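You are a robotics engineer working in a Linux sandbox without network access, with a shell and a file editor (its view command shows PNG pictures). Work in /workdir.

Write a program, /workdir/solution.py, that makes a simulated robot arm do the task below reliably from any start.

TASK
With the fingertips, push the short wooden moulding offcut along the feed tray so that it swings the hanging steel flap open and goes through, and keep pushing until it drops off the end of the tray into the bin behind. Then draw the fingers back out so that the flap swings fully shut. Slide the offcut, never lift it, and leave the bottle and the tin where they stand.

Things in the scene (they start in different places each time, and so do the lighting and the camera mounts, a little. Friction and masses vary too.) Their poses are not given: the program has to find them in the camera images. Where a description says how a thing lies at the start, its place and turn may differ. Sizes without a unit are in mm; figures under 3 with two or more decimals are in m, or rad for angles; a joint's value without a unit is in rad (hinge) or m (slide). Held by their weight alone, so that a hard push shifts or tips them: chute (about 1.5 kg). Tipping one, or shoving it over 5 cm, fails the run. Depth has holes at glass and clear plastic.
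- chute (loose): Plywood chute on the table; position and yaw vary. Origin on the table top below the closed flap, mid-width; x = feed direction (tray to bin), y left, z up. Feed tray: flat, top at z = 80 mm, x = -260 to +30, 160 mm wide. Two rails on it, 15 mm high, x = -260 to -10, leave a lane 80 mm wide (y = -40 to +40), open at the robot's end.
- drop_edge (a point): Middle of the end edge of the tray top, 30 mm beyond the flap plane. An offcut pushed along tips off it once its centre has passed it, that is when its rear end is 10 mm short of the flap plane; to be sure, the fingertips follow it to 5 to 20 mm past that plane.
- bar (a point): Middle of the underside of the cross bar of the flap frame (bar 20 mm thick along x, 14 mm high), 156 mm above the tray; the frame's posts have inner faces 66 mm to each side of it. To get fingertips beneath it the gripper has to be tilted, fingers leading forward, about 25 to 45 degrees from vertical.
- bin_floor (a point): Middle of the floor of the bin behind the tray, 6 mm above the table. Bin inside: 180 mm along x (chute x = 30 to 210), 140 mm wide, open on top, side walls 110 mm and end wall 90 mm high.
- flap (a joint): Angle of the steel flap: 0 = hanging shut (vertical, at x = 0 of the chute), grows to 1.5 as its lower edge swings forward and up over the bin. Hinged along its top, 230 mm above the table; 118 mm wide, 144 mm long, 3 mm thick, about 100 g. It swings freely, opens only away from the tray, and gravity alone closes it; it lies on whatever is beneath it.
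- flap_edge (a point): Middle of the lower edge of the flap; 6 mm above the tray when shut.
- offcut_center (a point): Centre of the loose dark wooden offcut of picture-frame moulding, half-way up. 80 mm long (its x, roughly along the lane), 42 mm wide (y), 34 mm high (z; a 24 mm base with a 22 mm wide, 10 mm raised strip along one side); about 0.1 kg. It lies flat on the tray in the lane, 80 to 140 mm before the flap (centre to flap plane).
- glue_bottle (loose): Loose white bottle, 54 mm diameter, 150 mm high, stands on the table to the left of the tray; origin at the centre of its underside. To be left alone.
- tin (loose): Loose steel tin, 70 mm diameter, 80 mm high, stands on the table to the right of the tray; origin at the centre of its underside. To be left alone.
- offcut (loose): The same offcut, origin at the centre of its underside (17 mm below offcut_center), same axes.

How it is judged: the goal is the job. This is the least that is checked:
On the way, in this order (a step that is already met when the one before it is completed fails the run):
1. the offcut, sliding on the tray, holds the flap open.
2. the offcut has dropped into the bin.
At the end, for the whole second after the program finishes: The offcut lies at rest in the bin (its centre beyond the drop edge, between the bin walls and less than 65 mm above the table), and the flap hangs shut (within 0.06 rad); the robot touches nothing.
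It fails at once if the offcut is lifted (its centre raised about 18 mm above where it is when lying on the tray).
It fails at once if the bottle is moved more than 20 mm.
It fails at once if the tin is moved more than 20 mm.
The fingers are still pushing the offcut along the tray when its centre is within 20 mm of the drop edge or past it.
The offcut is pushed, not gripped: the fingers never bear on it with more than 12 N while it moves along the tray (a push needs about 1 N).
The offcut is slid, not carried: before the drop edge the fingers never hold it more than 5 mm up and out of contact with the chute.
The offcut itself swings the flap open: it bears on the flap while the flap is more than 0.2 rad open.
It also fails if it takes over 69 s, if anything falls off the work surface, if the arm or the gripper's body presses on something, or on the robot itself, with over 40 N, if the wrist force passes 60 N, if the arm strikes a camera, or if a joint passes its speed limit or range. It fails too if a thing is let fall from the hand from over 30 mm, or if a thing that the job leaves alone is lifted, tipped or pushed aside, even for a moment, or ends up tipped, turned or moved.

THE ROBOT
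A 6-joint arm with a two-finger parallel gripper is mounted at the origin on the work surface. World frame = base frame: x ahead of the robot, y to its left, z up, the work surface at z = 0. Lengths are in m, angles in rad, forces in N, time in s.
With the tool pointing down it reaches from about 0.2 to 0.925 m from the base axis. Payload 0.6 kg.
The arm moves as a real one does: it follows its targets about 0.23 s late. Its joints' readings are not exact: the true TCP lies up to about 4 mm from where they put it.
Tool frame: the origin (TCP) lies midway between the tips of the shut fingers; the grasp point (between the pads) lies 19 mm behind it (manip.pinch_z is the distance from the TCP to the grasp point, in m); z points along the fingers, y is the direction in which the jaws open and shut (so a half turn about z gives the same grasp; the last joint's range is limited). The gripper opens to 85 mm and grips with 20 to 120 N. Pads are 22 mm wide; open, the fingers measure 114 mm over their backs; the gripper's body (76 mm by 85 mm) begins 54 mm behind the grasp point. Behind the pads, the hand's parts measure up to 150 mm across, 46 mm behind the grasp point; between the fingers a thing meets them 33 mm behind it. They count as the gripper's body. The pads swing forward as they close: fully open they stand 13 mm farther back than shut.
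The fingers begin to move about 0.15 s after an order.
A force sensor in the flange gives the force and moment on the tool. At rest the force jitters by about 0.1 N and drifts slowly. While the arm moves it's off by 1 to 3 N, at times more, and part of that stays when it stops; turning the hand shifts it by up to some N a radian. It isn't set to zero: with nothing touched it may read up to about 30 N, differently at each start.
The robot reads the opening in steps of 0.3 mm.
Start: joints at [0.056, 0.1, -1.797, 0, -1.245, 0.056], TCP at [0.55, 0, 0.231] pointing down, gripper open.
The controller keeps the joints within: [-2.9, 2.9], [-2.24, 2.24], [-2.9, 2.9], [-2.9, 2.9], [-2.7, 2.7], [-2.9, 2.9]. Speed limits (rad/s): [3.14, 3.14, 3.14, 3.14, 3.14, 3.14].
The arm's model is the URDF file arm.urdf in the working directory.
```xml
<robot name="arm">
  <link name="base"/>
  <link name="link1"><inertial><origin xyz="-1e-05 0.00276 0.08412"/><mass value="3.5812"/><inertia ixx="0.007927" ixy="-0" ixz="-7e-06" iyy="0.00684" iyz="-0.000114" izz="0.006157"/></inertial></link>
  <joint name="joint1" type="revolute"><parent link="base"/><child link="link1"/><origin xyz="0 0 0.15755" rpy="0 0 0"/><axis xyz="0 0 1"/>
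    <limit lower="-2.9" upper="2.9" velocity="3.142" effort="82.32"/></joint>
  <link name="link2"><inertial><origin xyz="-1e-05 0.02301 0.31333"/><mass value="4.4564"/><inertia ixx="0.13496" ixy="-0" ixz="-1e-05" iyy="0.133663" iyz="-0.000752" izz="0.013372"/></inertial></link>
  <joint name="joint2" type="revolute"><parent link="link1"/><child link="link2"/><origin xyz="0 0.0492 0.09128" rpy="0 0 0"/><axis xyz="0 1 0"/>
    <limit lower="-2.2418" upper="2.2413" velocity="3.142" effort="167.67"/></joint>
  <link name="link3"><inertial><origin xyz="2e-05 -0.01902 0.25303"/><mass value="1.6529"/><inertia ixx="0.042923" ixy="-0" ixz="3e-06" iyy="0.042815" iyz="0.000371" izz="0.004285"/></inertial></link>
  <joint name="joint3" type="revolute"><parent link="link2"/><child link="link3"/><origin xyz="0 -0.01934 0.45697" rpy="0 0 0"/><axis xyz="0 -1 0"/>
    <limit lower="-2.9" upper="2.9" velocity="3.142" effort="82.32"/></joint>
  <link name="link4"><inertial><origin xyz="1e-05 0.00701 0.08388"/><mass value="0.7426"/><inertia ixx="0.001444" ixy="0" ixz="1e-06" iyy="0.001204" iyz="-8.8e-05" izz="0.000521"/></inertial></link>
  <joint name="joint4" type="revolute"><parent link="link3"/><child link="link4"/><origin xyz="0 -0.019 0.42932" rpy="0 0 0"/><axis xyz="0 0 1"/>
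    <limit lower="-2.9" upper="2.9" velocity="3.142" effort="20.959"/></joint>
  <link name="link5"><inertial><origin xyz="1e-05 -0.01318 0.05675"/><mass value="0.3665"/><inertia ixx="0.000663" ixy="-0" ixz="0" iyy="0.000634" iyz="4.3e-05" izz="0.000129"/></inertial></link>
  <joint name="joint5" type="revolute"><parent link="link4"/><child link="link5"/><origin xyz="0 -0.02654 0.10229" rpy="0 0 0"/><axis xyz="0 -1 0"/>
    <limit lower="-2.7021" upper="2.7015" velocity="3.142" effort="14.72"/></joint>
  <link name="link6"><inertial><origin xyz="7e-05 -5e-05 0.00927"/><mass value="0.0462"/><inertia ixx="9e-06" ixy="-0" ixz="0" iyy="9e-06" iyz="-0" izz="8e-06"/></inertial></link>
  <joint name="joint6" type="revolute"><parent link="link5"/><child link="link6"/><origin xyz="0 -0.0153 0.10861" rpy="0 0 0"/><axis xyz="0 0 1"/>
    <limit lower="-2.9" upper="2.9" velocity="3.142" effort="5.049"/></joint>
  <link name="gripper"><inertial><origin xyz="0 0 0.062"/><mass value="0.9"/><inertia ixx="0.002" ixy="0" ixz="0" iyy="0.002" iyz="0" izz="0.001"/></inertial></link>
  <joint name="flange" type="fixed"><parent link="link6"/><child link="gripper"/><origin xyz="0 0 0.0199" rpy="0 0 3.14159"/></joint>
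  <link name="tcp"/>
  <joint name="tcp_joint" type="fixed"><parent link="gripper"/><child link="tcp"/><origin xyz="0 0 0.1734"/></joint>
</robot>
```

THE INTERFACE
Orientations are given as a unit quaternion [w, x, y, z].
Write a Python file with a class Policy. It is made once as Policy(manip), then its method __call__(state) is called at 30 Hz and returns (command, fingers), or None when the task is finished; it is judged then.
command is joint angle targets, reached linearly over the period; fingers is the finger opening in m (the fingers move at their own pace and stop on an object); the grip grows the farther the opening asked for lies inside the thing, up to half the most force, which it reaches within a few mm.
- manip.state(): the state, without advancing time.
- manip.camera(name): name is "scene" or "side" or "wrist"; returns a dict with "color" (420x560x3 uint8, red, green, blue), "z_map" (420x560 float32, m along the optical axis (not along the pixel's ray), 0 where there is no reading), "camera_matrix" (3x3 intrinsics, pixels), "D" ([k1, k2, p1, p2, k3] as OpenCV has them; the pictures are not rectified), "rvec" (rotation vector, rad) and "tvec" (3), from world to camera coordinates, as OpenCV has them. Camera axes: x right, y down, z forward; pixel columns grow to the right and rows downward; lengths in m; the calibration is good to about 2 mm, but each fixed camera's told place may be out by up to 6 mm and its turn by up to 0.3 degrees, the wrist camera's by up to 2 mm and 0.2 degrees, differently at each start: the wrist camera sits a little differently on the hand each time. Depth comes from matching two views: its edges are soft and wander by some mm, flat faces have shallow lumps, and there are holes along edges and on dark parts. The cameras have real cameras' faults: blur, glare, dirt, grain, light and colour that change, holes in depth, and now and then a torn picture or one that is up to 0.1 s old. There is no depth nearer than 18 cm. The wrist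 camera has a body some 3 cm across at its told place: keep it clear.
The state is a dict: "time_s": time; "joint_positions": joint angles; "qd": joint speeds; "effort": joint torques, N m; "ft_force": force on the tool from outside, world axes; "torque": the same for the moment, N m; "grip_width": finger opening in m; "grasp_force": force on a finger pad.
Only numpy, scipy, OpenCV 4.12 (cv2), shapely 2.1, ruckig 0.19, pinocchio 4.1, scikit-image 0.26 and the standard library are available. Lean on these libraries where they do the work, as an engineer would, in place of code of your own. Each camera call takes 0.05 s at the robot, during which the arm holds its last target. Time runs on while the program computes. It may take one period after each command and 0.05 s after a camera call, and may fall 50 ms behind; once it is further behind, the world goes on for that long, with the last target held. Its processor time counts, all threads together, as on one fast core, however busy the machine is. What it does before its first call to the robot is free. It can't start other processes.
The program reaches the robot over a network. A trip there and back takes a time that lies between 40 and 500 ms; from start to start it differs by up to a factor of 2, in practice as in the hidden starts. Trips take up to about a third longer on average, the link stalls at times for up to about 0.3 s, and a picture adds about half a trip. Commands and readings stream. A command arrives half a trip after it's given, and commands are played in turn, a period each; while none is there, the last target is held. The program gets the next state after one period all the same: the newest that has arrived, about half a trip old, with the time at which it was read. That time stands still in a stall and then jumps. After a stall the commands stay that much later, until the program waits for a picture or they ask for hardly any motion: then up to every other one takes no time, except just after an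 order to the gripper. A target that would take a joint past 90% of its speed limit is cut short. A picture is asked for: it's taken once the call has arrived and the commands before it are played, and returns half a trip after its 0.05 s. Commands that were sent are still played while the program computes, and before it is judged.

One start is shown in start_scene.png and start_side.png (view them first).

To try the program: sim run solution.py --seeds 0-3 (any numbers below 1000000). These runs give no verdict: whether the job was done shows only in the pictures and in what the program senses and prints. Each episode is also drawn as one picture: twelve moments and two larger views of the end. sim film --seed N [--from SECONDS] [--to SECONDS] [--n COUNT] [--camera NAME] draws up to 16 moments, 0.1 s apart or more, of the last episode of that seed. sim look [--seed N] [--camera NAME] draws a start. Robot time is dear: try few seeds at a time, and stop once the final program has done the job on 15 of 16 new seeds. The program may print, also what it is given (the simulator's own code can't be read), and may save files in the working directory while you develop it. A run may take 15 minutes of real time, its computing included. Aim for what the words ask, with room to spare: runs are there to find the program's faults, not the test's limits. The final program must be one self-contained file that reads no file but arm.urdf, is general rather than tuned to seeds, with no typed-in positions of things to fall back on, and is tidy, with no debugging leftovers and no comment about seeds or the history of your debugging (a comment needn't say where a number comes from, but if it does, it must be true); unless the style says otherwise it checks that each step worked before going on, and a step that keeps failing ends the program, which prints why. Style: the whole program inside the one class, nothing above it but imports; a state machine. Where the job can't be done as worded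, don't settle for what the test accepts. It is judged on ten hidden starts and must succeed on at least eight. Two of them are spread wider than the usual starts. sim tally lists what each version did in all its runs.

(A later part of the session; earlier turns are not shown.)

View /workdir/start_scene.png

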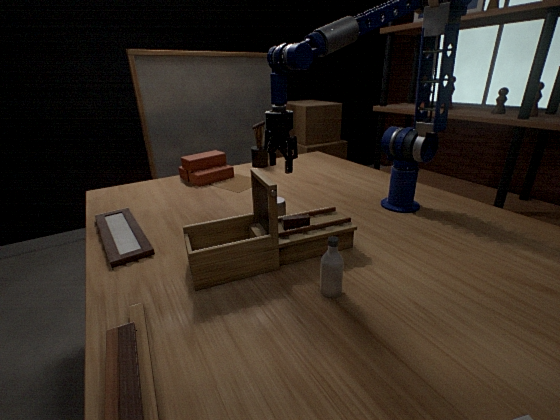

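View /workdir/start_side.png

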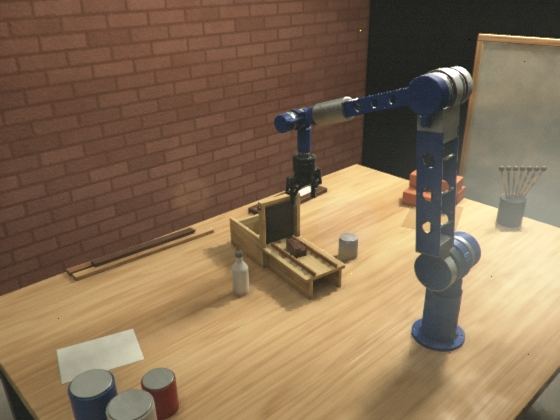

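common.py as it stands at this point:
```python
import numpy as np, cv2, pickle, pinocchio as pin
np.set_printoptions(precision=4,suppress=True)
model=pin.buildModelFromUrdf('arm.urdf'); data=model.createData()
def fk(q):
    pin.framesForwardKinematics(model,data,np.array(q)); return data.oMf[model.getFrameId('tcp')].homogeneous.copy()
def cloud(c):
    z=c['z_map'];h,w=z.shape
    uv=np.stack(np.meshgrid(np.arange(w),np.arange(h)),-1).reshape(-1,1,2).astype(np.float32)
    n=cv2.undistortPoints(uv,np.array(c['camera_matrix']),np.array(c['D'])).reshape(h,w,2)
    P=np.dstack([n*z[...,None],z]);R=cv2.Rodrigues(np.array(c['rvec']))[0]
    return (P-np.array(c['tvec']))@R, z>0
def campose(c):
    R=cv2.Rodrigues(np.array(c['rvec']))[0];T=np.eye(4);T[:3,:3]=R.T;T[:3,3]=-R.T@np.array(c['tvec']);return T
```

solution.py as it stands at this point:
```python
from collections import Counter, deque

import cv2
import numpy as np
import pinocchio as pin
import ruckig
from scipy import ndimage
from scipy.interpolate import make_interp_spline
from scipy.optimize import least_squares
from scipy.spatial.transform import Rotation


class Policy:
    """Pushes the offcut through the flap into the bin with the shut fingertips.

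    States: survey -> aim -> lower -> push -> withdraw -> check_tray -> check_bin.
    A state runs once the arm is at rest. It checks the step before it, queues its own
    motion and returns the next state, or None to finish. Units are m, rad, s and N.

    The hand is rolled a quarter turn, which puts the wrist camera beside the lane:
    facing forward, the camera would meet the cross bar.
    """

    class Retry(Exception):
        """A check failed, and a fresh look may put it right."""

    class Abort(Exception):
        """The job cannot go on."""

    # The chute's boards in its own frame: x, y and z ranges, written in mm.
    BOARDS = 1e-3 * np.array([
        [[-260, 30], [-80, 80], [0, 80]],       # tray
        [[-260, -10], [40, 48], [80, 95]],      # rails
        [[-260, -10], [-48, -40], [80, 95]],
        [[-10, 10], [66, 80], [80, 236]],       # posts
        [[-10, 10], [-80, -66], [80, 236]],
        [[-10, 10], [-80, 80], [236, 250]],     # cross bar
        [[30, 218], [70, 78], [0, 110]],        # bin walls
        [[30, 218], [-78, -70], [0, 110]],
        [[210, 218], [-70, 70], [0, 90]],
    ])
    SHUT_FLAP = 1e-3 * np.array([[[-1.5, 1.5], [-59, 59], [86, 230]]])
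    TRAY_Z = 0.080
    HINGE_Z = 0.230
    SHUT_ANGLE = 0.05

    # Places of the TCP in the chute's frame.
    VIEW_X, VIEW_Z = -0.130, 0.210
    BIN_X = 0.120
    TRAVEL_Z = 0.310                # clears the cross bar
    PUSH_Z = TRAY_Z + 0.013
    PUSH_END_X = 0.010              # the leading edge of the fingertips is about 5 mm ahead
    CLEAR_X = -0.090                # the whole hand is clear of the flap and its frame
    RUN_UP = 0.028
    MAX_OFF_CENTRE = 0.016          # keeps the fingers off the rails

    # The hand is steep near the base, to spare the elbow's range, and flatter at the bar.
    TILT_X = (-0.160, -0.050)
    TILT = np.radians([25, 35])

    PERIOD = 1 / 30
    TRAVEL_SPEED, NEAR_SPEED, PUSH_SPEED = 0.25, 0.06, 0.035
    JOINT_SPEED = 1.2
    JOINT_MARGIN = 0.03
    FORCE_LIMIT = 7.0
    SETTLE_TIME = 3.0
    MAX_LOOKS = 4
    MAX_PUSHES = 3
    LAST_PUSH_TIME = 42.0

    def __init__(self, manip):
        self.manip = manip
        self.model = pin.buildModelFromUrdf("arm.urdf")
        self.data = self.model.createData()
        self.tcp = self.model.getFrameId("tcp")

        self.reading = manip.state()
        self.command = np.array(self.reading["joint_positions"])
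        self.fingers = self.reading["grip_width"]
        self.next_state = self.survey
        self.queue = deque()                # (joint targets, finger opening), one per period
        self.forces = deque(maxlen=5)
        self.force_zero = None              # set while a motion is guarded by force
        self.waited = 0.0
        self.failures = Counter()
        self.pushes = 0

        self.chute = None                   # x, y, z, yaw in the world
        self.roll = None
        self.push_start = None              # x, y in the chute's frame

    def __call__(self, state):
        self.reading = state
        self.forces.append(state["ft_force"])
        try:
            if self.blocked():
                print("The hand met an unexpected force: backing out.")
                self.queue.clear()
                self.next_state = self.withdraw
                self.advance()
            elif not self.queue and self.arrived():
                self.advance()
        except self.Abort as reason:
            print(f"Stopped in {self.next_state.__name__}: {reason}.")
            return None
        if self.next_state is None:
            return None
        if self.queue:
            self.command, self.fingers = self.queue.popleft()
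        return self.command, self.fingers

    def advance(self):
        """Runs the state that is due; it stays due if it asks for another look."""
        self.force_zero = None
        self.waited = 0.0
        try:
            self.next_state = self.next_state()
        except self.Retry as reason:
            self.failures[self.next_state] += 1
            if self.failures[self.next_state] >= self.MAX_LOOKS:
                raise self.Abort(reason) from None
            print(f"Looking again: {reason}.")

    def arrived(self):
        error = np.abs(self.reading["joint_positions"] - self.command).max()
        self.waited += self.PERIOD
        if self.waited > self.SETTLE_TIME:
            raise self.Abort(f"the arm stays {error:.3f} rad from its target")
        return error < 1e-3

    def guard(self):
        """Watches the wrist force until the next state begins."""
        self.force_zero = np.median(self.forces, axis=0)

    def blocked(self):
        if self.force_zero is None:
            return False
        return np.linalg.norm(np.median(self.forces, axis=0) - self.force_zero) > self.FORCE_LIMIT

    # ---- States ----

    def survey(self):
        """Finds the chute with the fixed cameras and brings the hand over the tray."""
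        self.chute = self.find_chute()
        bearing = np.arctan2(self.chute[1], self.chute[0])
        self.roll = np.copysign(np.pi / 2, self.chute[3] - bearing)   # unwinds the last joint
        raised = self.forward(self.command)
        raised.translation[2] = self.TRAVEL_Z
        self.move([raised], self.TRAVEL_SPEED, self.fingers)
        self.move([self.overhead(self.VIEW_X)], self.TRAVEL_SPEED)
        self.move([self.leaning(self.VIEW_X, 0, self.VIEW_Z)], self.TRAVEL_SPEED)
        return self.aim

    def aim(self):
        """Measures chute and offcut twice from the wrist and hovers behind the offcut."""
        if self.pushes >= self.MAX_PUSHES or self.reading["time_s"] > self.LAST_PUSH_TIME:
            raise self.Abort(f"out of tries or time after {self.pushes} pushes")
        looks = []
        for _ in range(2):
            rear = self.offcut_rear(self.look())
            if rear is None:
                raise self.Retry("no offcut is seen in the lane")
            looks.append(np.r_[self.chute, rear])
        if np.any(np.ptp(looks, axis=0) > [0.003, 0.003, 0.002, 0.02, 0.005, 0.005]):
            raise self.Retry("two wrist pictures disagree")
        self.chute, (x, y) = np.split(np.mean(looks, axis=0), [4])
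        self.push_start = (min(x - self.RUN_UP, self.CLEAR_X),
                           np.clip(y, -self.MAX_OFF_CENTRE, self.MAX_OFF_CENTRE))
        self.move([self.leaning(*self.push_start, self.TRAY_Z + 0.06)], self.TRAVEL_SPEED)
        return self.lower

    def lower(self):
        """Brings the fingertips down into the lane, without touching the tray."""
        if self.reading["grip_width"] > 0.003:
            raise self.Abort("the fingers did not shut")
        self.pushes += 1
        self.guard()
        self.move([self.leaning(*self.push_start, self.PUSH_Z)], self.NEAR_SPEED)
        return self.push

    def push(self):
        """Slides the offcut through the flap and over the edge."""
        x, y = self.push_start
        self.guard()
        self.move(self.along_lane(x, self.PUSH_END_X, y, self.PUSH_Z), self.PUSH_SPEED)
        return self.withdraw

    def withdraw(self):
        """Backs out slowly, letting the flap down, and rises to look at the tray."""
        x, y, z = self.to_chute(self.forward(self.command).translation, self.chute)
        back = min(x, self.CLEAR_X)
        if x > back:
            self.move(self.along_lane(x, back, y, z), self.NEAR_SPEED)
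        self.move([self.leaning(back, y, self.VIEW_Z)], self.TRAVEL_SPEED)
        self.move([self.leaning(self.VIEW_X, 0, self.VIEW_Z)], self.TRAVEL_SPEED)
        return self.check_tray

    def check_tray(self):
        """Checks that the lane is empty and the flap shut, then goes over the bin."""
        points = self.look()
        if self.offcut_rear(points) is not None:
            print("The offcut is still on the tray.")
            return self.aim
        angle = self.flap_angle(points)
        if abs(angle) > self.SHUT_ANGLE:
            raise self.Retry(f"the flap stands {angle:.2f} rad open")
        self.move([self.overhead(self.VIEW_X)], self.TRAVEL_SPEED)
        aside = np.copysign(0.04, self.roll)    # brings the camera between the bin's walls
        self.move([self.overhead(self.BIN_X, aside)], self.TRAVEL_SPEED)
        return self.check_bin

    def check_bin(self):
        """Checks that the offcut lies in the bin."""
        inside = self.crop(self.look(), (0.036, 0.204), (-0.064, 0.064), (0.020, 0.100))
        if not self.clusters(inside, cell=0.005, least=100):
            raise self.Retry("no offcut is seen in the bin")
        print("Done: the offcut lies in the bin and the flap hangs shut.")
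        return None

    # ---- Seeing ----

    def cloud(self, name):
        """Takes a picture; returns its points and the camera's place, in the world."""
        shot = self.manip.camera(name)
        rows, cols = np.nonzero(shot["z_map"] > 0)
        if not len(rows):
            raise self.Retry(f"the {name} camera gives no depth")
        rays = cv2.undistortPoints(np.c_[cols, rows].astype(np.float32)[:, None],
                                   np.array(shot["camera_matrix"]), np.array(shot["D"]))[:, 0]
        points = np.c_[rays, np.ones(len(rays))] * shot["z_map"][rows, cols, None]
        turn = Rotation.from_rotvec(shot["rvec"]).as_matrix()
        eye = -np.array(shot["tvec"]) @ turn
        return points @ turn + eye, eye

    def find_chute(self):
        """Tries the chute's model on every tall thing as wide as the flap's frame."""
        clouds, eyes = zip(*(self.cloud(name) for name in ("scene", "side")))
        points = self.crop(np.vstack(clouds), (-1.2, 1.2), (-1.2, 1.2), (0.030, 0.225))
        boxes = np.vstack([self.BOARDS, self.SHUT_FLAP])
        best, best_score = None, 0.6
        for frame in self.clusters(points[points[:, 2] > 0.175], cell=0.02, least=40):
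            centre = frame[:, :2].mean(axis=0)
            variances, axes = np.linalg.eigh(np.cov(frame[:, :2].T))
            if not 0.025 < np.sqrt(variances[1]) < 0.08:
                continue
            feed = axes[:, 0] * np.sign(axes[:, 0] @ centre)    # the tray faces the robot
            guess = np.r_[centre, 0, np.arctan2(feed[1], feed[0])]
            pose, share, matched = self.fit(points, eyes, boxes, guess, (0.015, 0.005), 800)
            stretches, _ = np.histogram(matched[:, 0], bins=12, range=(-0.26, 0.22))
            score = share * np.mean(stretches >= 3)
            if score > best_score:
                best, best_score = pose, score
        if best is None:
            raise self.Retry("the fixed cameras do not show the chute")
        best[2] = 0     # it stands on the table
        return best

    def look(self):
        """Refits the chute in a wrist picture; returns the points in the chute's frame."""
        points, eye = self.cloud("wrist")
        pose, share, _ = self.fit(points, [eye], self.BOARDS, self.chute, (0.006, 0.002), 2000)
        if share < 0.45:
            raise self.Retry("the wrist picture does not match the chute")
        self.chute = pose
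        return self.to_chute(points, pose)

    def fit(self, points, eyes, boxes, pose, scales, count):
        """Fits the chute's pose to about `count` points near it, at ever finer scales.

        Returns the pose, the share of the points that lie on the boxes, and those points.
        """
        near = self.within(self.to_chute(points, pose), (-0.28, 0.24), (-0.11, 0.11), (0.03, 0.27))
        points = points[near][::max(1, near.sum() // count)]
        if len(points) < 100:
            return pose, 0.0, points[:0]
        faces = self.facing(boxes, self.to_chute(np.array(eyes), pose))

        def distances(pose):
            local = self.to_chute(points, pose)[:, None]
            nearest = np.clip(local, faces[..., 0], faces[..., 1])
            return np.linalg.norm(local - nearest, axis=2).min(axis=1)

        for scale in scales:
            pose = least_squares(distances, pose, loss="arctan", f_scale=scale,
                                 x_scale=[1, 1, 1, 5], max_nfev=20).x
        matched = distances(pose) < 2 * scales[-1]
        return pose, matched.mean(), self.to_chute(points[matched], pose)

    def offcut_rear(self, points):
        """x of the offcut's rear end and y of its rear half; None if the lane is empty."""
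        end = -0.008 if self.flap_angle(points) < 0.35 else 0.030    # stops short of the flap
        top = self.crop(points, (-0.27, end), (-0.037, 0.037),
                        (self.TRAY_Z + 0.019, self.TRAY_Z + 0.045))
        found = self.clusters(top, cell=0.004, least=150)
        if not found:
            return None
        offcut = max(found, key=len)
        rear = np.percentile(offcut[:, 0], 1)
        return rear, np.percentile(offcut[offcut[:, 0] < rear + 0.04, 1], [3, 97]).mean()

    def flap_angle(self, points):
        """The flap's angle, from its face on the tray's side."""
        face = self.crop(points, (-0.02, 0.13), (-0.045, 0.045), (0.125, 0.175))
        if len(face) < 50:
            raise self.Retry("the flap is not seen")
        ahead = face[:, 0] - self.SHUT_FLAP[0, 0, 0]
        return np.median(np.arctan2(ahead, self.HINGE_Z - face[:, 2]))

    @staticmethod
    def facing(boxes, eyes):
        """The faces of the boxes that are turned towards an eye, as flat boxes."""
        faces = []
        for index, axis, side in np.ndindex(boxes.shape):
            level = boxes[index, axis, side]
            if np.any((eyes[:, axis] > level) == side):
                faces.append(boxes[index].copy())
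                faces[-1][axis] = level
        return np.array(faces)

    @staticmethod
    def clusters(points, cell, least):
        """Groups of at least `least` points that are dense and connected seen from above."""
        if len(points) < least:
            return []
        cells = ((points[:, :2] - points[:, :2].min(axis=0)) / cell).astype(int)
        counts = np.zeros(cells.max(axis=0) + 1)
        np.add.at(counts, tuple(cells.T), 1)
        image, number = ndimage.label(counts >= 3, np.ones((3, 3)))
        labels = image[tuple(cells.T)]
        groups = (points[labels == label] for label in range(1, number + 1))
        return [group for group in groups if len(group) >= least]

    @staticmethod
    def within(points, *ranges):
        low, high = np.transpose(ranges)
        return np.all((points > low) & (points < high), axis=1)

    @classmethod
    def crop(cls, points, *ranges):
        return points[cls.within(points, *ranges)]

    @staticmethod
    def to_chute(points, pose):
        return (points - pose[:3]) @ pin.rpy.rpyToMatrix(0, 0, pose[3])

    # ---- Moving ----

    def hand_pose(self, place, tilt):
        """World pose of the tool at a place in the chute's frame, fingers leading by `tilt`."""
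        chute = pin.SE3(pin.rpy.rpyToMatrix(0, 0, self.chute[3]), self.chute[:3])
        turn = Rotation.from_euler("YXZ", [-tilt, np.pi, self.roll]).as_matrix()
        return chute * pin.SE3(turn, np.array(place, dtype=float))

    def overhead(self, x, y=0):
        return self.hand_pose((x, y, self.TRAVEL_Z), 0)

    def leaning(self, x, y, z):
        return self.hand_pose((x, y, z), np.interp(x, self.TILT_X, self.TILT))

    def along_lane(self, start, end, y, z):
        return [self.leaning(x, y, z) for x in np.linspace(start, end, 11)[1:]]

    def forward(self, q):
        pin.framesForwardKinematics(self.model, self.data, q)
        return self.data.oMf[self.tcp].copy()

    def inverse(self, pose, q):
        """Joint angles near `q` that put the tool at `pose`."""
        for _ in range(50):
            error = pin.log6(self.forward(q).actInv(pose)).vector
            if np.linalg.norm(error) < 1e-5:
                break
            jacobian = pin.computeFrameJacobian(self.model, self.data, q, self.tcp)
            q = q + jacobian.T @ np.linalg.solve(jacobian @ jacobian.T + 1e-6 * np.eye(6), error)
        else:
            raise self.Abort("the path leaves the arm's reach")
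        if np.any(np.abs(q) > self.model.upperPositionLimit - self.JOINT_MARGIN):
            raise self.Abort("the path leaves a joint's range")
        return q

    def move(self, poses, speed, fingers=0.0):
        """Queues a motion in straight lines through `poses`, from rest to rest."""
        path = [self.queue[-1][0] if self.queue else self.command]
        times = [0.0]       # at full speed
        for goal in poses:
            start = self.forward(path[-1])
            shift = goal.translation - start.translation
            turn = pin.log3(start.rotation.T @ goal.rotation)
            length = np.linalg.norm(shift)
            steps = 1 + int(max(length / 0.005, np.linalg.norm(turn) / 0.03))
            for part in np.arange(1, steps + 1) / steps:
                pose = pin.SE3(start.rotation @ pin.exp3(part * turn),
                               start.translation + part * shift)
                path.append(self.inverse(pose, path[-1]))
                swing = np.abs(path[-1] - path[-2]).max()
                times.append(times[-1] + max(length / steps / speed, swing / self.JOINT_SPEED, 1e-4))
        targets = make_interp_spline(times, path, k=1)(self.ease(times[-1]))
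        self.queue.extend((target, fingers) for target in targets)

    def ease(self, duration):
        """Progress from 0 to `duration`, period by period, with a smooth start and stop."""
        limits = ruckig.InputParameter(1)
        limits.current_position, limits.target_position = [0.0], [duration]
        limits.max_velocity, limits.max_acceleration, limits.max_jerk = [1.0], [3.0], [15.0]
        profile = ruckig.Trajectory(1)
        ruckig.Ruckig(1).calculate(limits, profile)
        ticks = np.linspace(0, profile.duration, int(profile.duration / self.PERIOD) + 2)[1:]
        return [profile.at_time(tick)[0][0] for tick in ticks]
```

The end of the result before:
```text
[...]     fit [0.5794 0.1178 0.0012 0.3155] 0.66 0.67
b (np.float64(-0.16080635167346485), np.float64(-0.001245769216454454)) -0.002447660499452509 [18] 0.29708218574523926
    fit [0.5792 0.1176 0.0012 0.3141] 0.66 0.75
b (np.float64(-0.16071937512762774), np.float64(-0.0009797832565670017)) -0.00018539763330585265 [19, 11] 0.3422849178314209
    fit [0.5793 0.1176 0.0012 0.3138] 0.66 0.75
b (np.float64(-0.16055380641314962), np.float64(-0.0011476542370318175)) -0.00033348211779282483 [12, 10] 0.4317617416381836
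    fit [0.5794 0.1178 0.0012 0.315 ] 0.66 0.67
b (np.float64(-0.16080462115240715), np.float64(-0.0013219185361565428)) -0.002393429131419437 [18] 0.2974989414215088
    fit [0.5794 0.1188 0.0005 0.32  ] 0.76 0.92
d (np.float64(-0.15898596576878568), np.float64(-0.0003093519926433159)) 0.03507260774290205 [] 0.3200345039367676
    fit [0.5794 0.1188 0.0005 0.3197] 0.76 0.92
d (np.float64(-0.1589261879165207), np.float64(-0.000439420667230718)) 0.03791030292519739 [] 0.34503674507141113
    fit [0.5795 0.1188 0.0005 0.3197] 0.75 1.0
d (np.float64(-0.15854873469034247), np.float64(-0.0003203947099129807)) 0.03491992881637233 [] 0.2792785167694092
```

```bash
cd /workdir; sim run solution.py --seeds 0-1
```

```text
seed 0: ran (26.77 s, 0.92 s of it while the program computed)
  peaks (forces smoothed over 0.04 s; joint_speed as a share of its limit): {'wrist_N': 1.82, 'joint_speed': 0.36}
  printed:
    Done: the offcut lies in the bin and the flap hangs shut.
seed 1: ran (27.32 s, 0.72 s of it while the program computed)
  peaks (forces smoothed over 0.04 s; joint_speed as a share of its limit): {'wrist_N': 1.13, 'joint_speed': 0.36}
  printed:
    Done: the offcut lies in the bin and the flap hangs shut.
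seed 0 drawn, picture: /workdir/pics/film_10_0.png
seed 1 drawn, picture: /workdir/pics/film_10_1.png
2 run
```

View /workdir/pics/film_10_0.png

```bash
cd /workdir; sim film --seed 0 --from 12 --to 18 --n 16 --camera wrist; sim film --seed 0 --from 14 --to 17.5 --n 12
```

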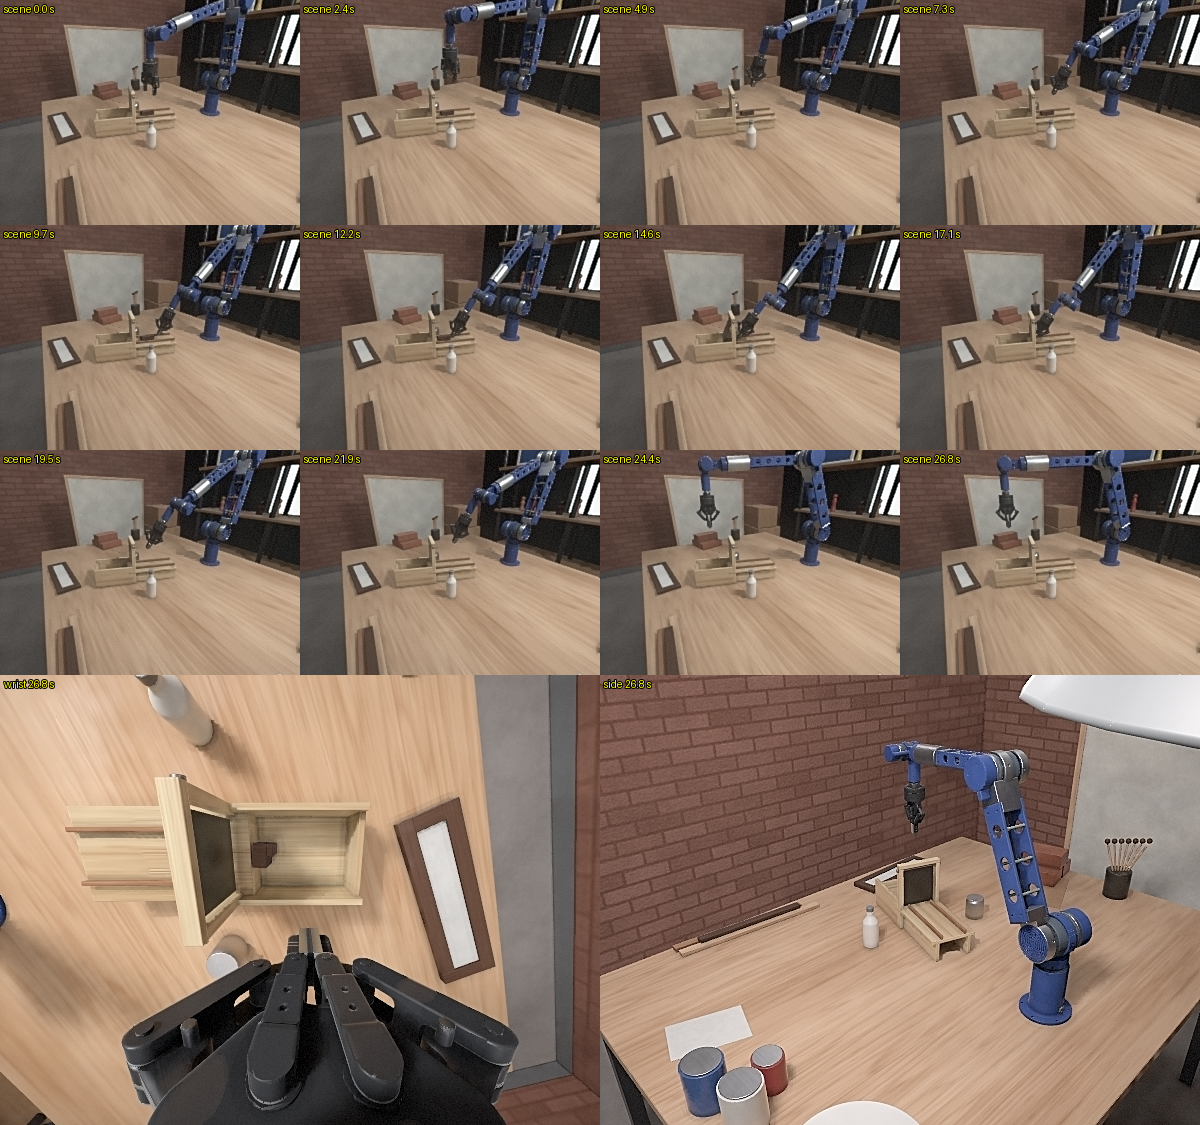

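```text
picture: /workdir/pics/part_0_0.png
picture: /workdir/pics/part_1_0.png
```

View /workdir/pics/part_0_0.png

View /workdir/pics/part_1_0.png

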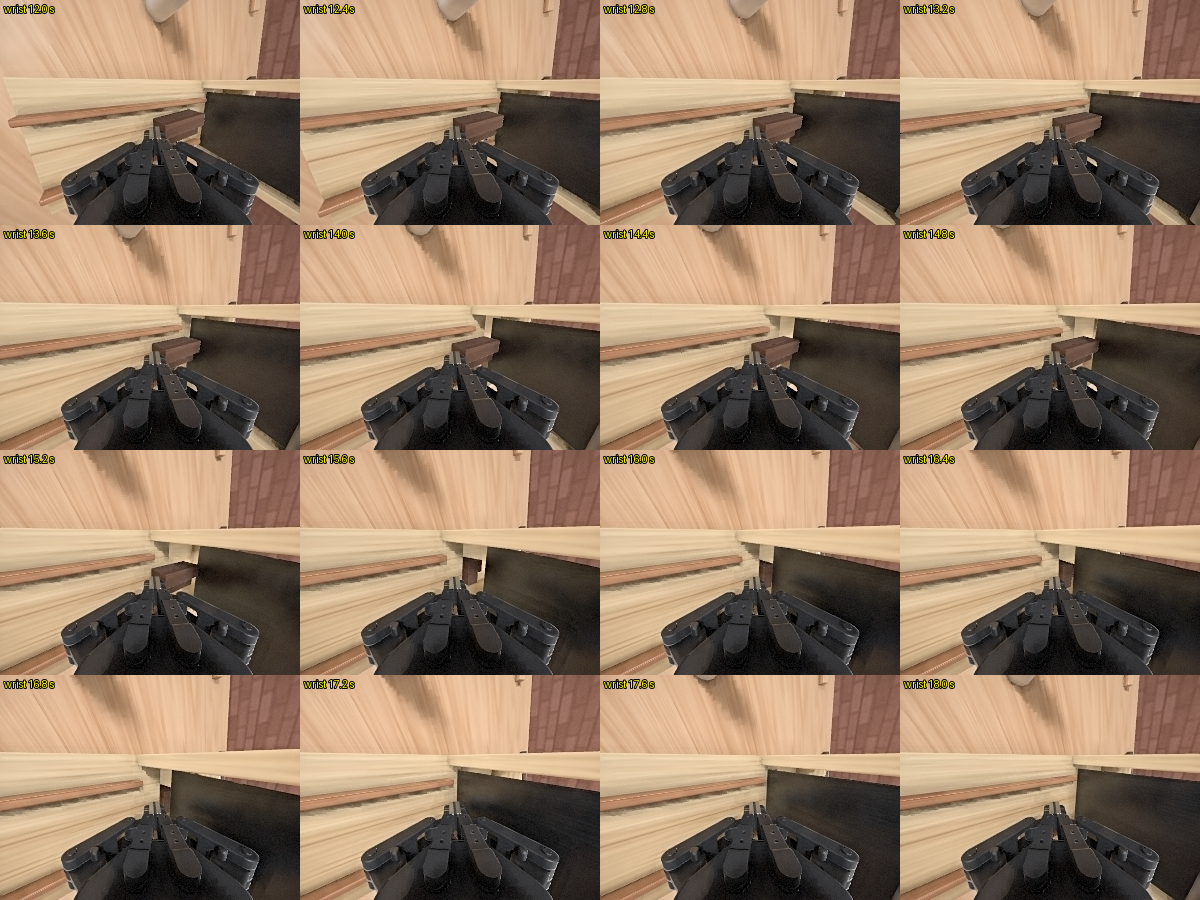

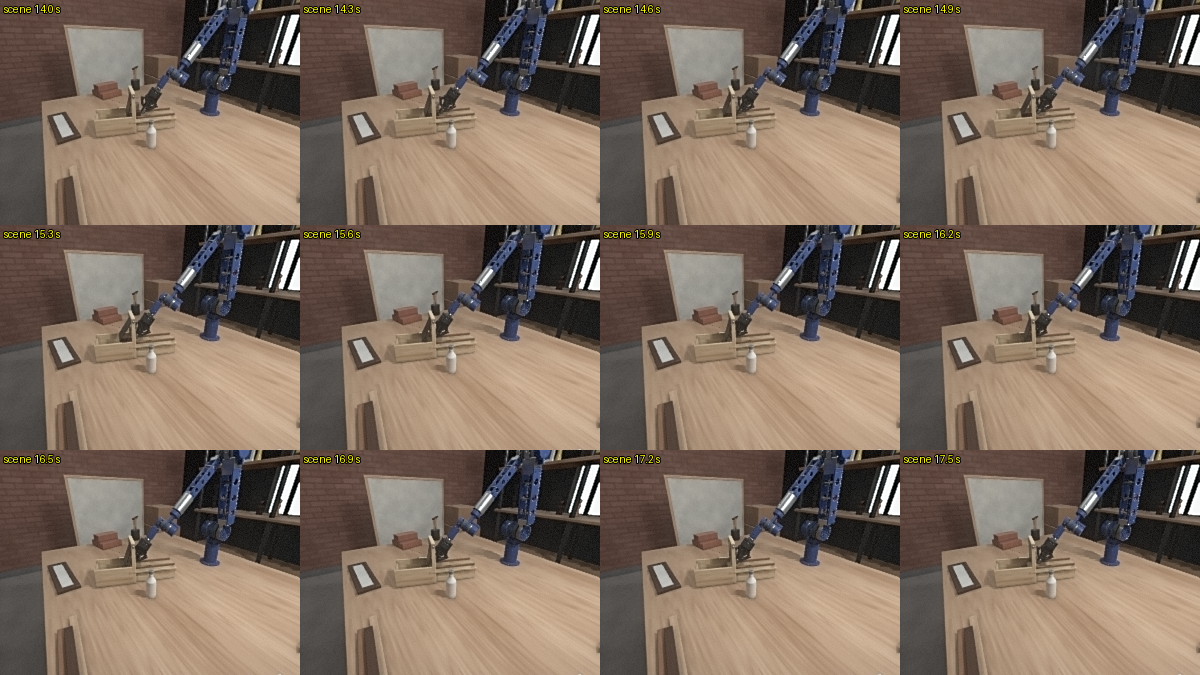

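```bash
cd /workdir; cat > sweep.py <<'E'
from common import *
import solution,itertools
class M:
    def state(s): return dict(joint_positions=np.array([0.056, 0.1, -1.797, 0, -1.245, 0.056]),grip_width=0,time_s=0)
bad=0;n=0;worst=np.zeros(6);vm=0;wr={}
for x,y,yaw,rear in itertools.product((.52,.57,.7),(-.3,-.1,0,.1,.3),(-.6,-.25,0,.06,.25,.6),(-.19,)):
    p=solution.Policy(M());p.forces.append(np.zeros(3));p.find_chute=lambda:np.array([x,y,0,yaw]);p.look=lambda:None;p.flap_angle=lambda _:0;Q=[];n+=1
    try:
        for s in ('survey','aim','lower','push','withdraw','check_tray'):
            p.offcut_rear=lambda _:(rear,0) if s=='aim' else None
            getattr(p,s)();Q+=[a for a,_ in p.queue];p.command=Q[-1];p.queue.clear()
        Q=np.array(Q);worst=np.maximum(worst,abs(Q).max(0));vm=max(vm,abs(np.diff(Q,axis=0)).max()*30)
        for q in Q[::10]: fk(q);wr[x]=min(wr.get(x,9),np.hypot(*data.oMi[5].translation[:2]))
    except p.Abort as e: bad+=1;print(x,y,yaw,s,e)
print(bad,n,worst,vm,wr)
E
python3 sweep.py
sed 's/^class Policy:/class Base:/' solution.py > dbg.py; cat >> dbg.py <<'E'

class Policy(Base):
    pk=0
    def blocked(self):
        if self.force_zero is not None: self.pk=max(self.pk,np.linalg.norm(np.median(self.forces,axis=0)-self.force_zero))
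        return super().blocked()
    def advance(self):
        print('%.1f'%self.reading['time_s'],self.next_state.__name__,'F %.1f waited %.1f'%(self.pk,self.waited),None if self.chute is None else self.chute.round(4),self.push_start and np.round(self.push_start,3));self.pk=0
        super().advance()
E
sim run dbg.py --seeds 2-5
```

```text
0 90 [1.1818 0.8655 2.7535 1.0022 1.6969 1.9103] 1.1997940003026275 {0.52: np.float64(0.1716868907306488), 0.57: np.float64(0.22200465553382612), 0.7: np.float64(0.3526034708024469)}
seed 2: ran (24.56 s, 0.98 s of it while the program computed)
  peaks (forces smoothed over 0.04 s; joint_speed as a share of its limit): {'wrist_N': 1.75, 'joint_speed': 0.35}
  printed:
    0.0 survey F 0.0 waited 0.0 None None
    5.9 aim F 0.0 waited 0.8 [ 0.6128 -0.1509  0.     -0.2722] None
    8.4 lower F 0.0 waited 0.7 [ 6.087e-01 -1.501e-01 -6.000e-04 -2.851e-01] [-0.173  0.009]
    10.3 push F 0.6 waited 0.6 [ 6.087e-01 -1.501e-01 -6.000e-04 -2.851e-01] [-0.173  0.009]
    16.6 withdraw F 2.6 waited 0.5 [ 6.087e-01 -1.501e-01 -6.000e-04 -2.851e-01] [-0.173  0.009]
    21.3 check_tray F 0.0 waited 0.8 [ 6.087e-01 -1.501e-01 -6.000e-04 -2.851e-01] [-0.173  0.009]
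    Looking again: the flap stands 0.37 rad open.
    21.8 check_tray F 0.0 waited 0.0 [ 0.6087 -0.1504 -0.0007 -0.2859] [-0.173  0.009]
    Looking again: the flap stands 0.37 rad open.
    22.2 check_tray F 0.0 waited 0.0 [ 0.6087 -0.1503 -0.0007 -0.2864] [-0.173  0.009]
    Looking again: the flap stands 0.37 rad open.
    22.7 check_tray F 0.0 waited 0.0 [ 0.6086 -0.1504 -0.0007 -0.2861] [-0.173  0.009]
    Stopped in check_tray: the flap stands 0.37 rad open.
seed 3: ran (28.8 s, 1.05 s of it while the program computed)
  peaks (forces smoothed over 0.04 s; joint_speed as a share of its limit): {'wrist_N': 1.33, 'joint_speed': 0.35}
  printed:
    0.0 survey F 0.0 waited 0.0 None None
    5.7 aim F 0.0 waited 0.8 [ 0.5984 -0.1994  0.      0.0801] None
    8.5 lower F 0.0 waited 0.8 [ 0.5958 -0.1954  0.0007  0.0588] [-0.232 -0.002]
    10.3 push F 0.9 waited 0.6 [ 0.5958 -0.1954  0.0007  0.0588] [-0.232 -0.002]
    18.3 withdraw F 1.5 waited 0.6 [ 0.5958 -0.1954  0.0007  0.0588] [-0.232 -0.002]
    22.9 check_tray F 0.0 waited 0.7 [ 0.5958 -0.1954  0.0007  0.0588] [-0.232 -0.002]
    26.9 check_bin F 0.0 waited 0.9 [ 0.5956 -0.1954  0.0007  0.0581] [-0.232 -0.002]
    Done: the offcut lies in the bin and the flap hangs shut.
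seed 4: ran (25.73 s, 0.85 s of it while the program computed)
  peaks (forces smoothed over 0.04 s; joint_speed as a share of its limit): {'wrist_N': 2.12, 'joint_speed': 0.35}
  printed:
    0.0 survey F 0.0 waited 0.0 None None
    5.4 aim F 0.0 waited 0.9 [ 0.5971  0.0316  0.     -0.2848] None
    7.7 lower F 0.0 waited 0.6 [ 0.5979  0.0328 -0.0018 -0.2898] [-0.173  0.001]
    9.5 push F 1.0 waited 0.5 [ 0.5979  0.0328 -0.0018 -0.2898] [-0.173  0.001]
    15.7 withdraw F 2.0 waited 0.4 [ 0.5979  0.0328 -0.0018 -0.2898] [-0.173  0.001]
    20.2 check_tray F 0.0 waited 0.6 [ 0.5979  0.0328 -0.0018 -0.2898] [-0.173  0.001]
    23.9 check_bin F 0.0 waited 0.8 [ 0.5978  0.0328 -0.0019 -0.2911] [-0.173  0.001]
    Done: the offcut lies in the bin and the flap hangs shut.
seed 5: ran (24.76 s, 1.32 s of it while the program computed)
  peaks (forces smoothed over 0.04 s; joint_speed as a share of its limit): {'wrist_N': 1.14, 'joint_speed': 0.33}
  printed:
    0.0 survey F 0.0 waited 0.0 None None
    5.7 aim F 0.0 waited 0.8 [ 0.6167  0.2068  0.     -0.144 ] None
    8.2 lower F 0.0 waited 0.7 [ 0.612   0.2105 -0.0015 -0.1499] [-0.206  0.004]
    10.0 push F 0.8 waited 0.5 [ 0.612   0.2105 -0.0015 -0.1499] [-0.206  0.004]
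    17.2 withdraw F 2.5 waited 0.5 [ 0.612   0.2105 -0.0015 -0.1499] [-0.206  0.004]
    21.8 check_tray F 0.0 waited 0.6 [ 0.612   0.2105 -0.0015 -0.1499] [-0.206  0.004]
    Looking again: the flap stands 0.36 rad open.
    22.2 check_tray F 0.0 waited 0.0 [ 0.612   0.2105 -0.0016 -0.1502] [-0.206  0.004]
    Looking again: the flap stands 0.36 rad open.
    22.6 check_tray F 0.0 waited 0.0 [ 0.612   0.2105 -0.0016 -0.1502] [-0.206  0.004]
    Looking again: the flap stands 0.36 rad open.
    23.0 check_tray F 0.0 waited 0.0 [ 0.612   0.2103 -0.0017 -0.1506] [-0.206  0.004]
    Stopped in check_tray: the flap stands 0.36 rad open.
seed 2 drawn, picture: /workdir/pics/film_14_2.png
seed 3 drawn, picture: /workdir/pics/film_14_3.png
seed 4 drawn, picture: /workdir/pics/film_14_4.png
seed 5 drawn, picture: /workdir/pics/film_14_5.png
4 run
```

View /workdir/pics/film_14_2.png

```bash
cd /workdir; sim film --seed 2 --from 15.2 --to 17.6 --n 16 --camera wrist | tee o; cp $(awk '{print $2}' o) a.png; sim film --seed 5 --from 15.8 --to 18.2 --n 16 --camera wrist | tee o; cp $(awk '{print $2}' o) b.png
```

View /workdir/a.png

View /workdir/b.png

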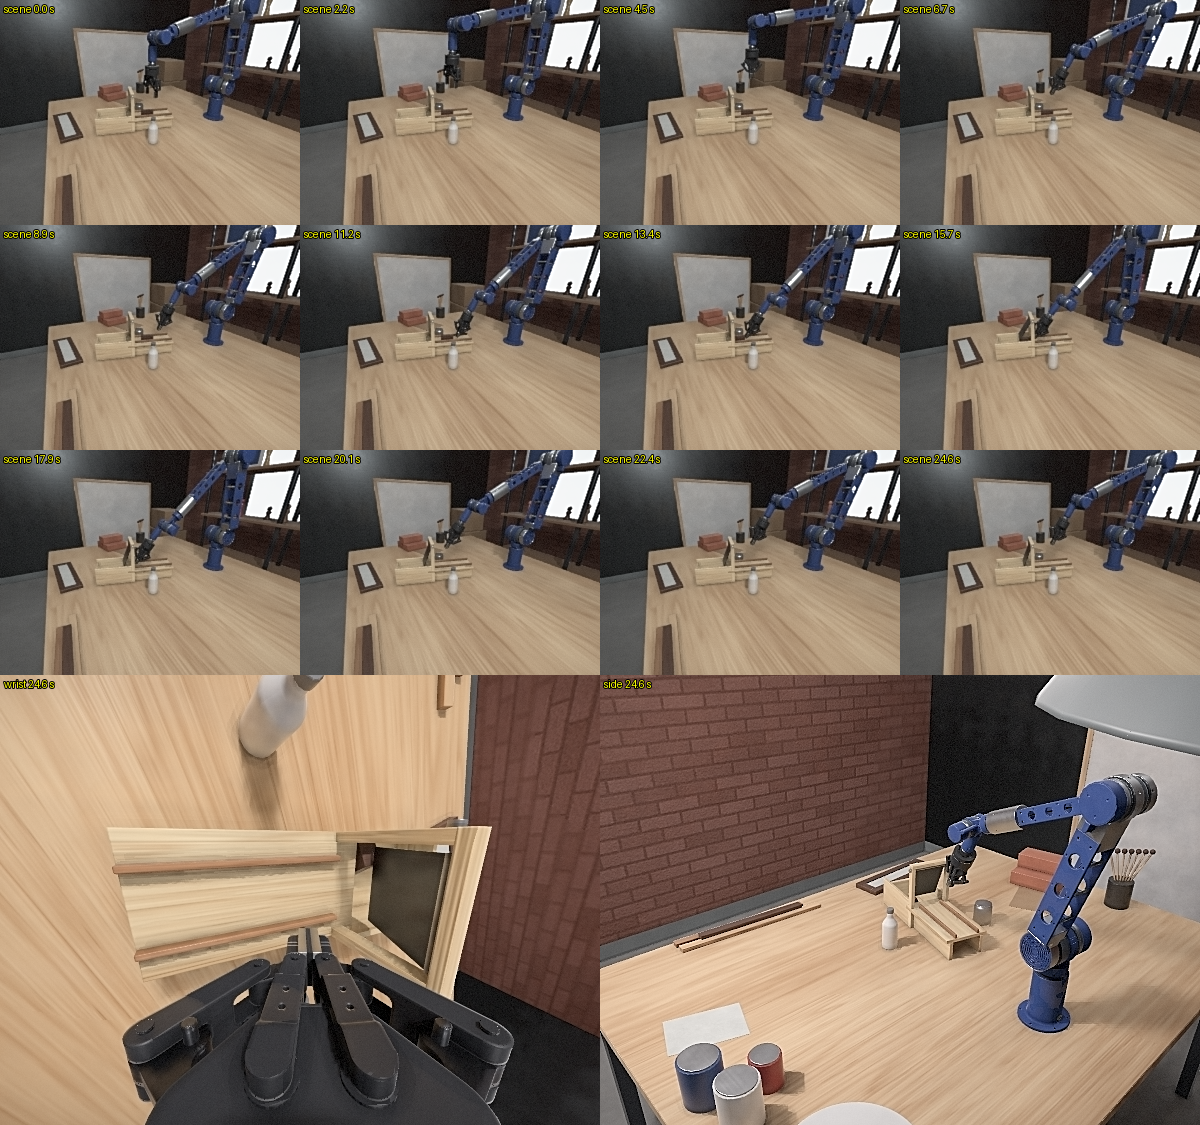

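```text
picture: /workdir/pics/part_2_2.png
picture: /workdir/pics/part_3_5.png
```

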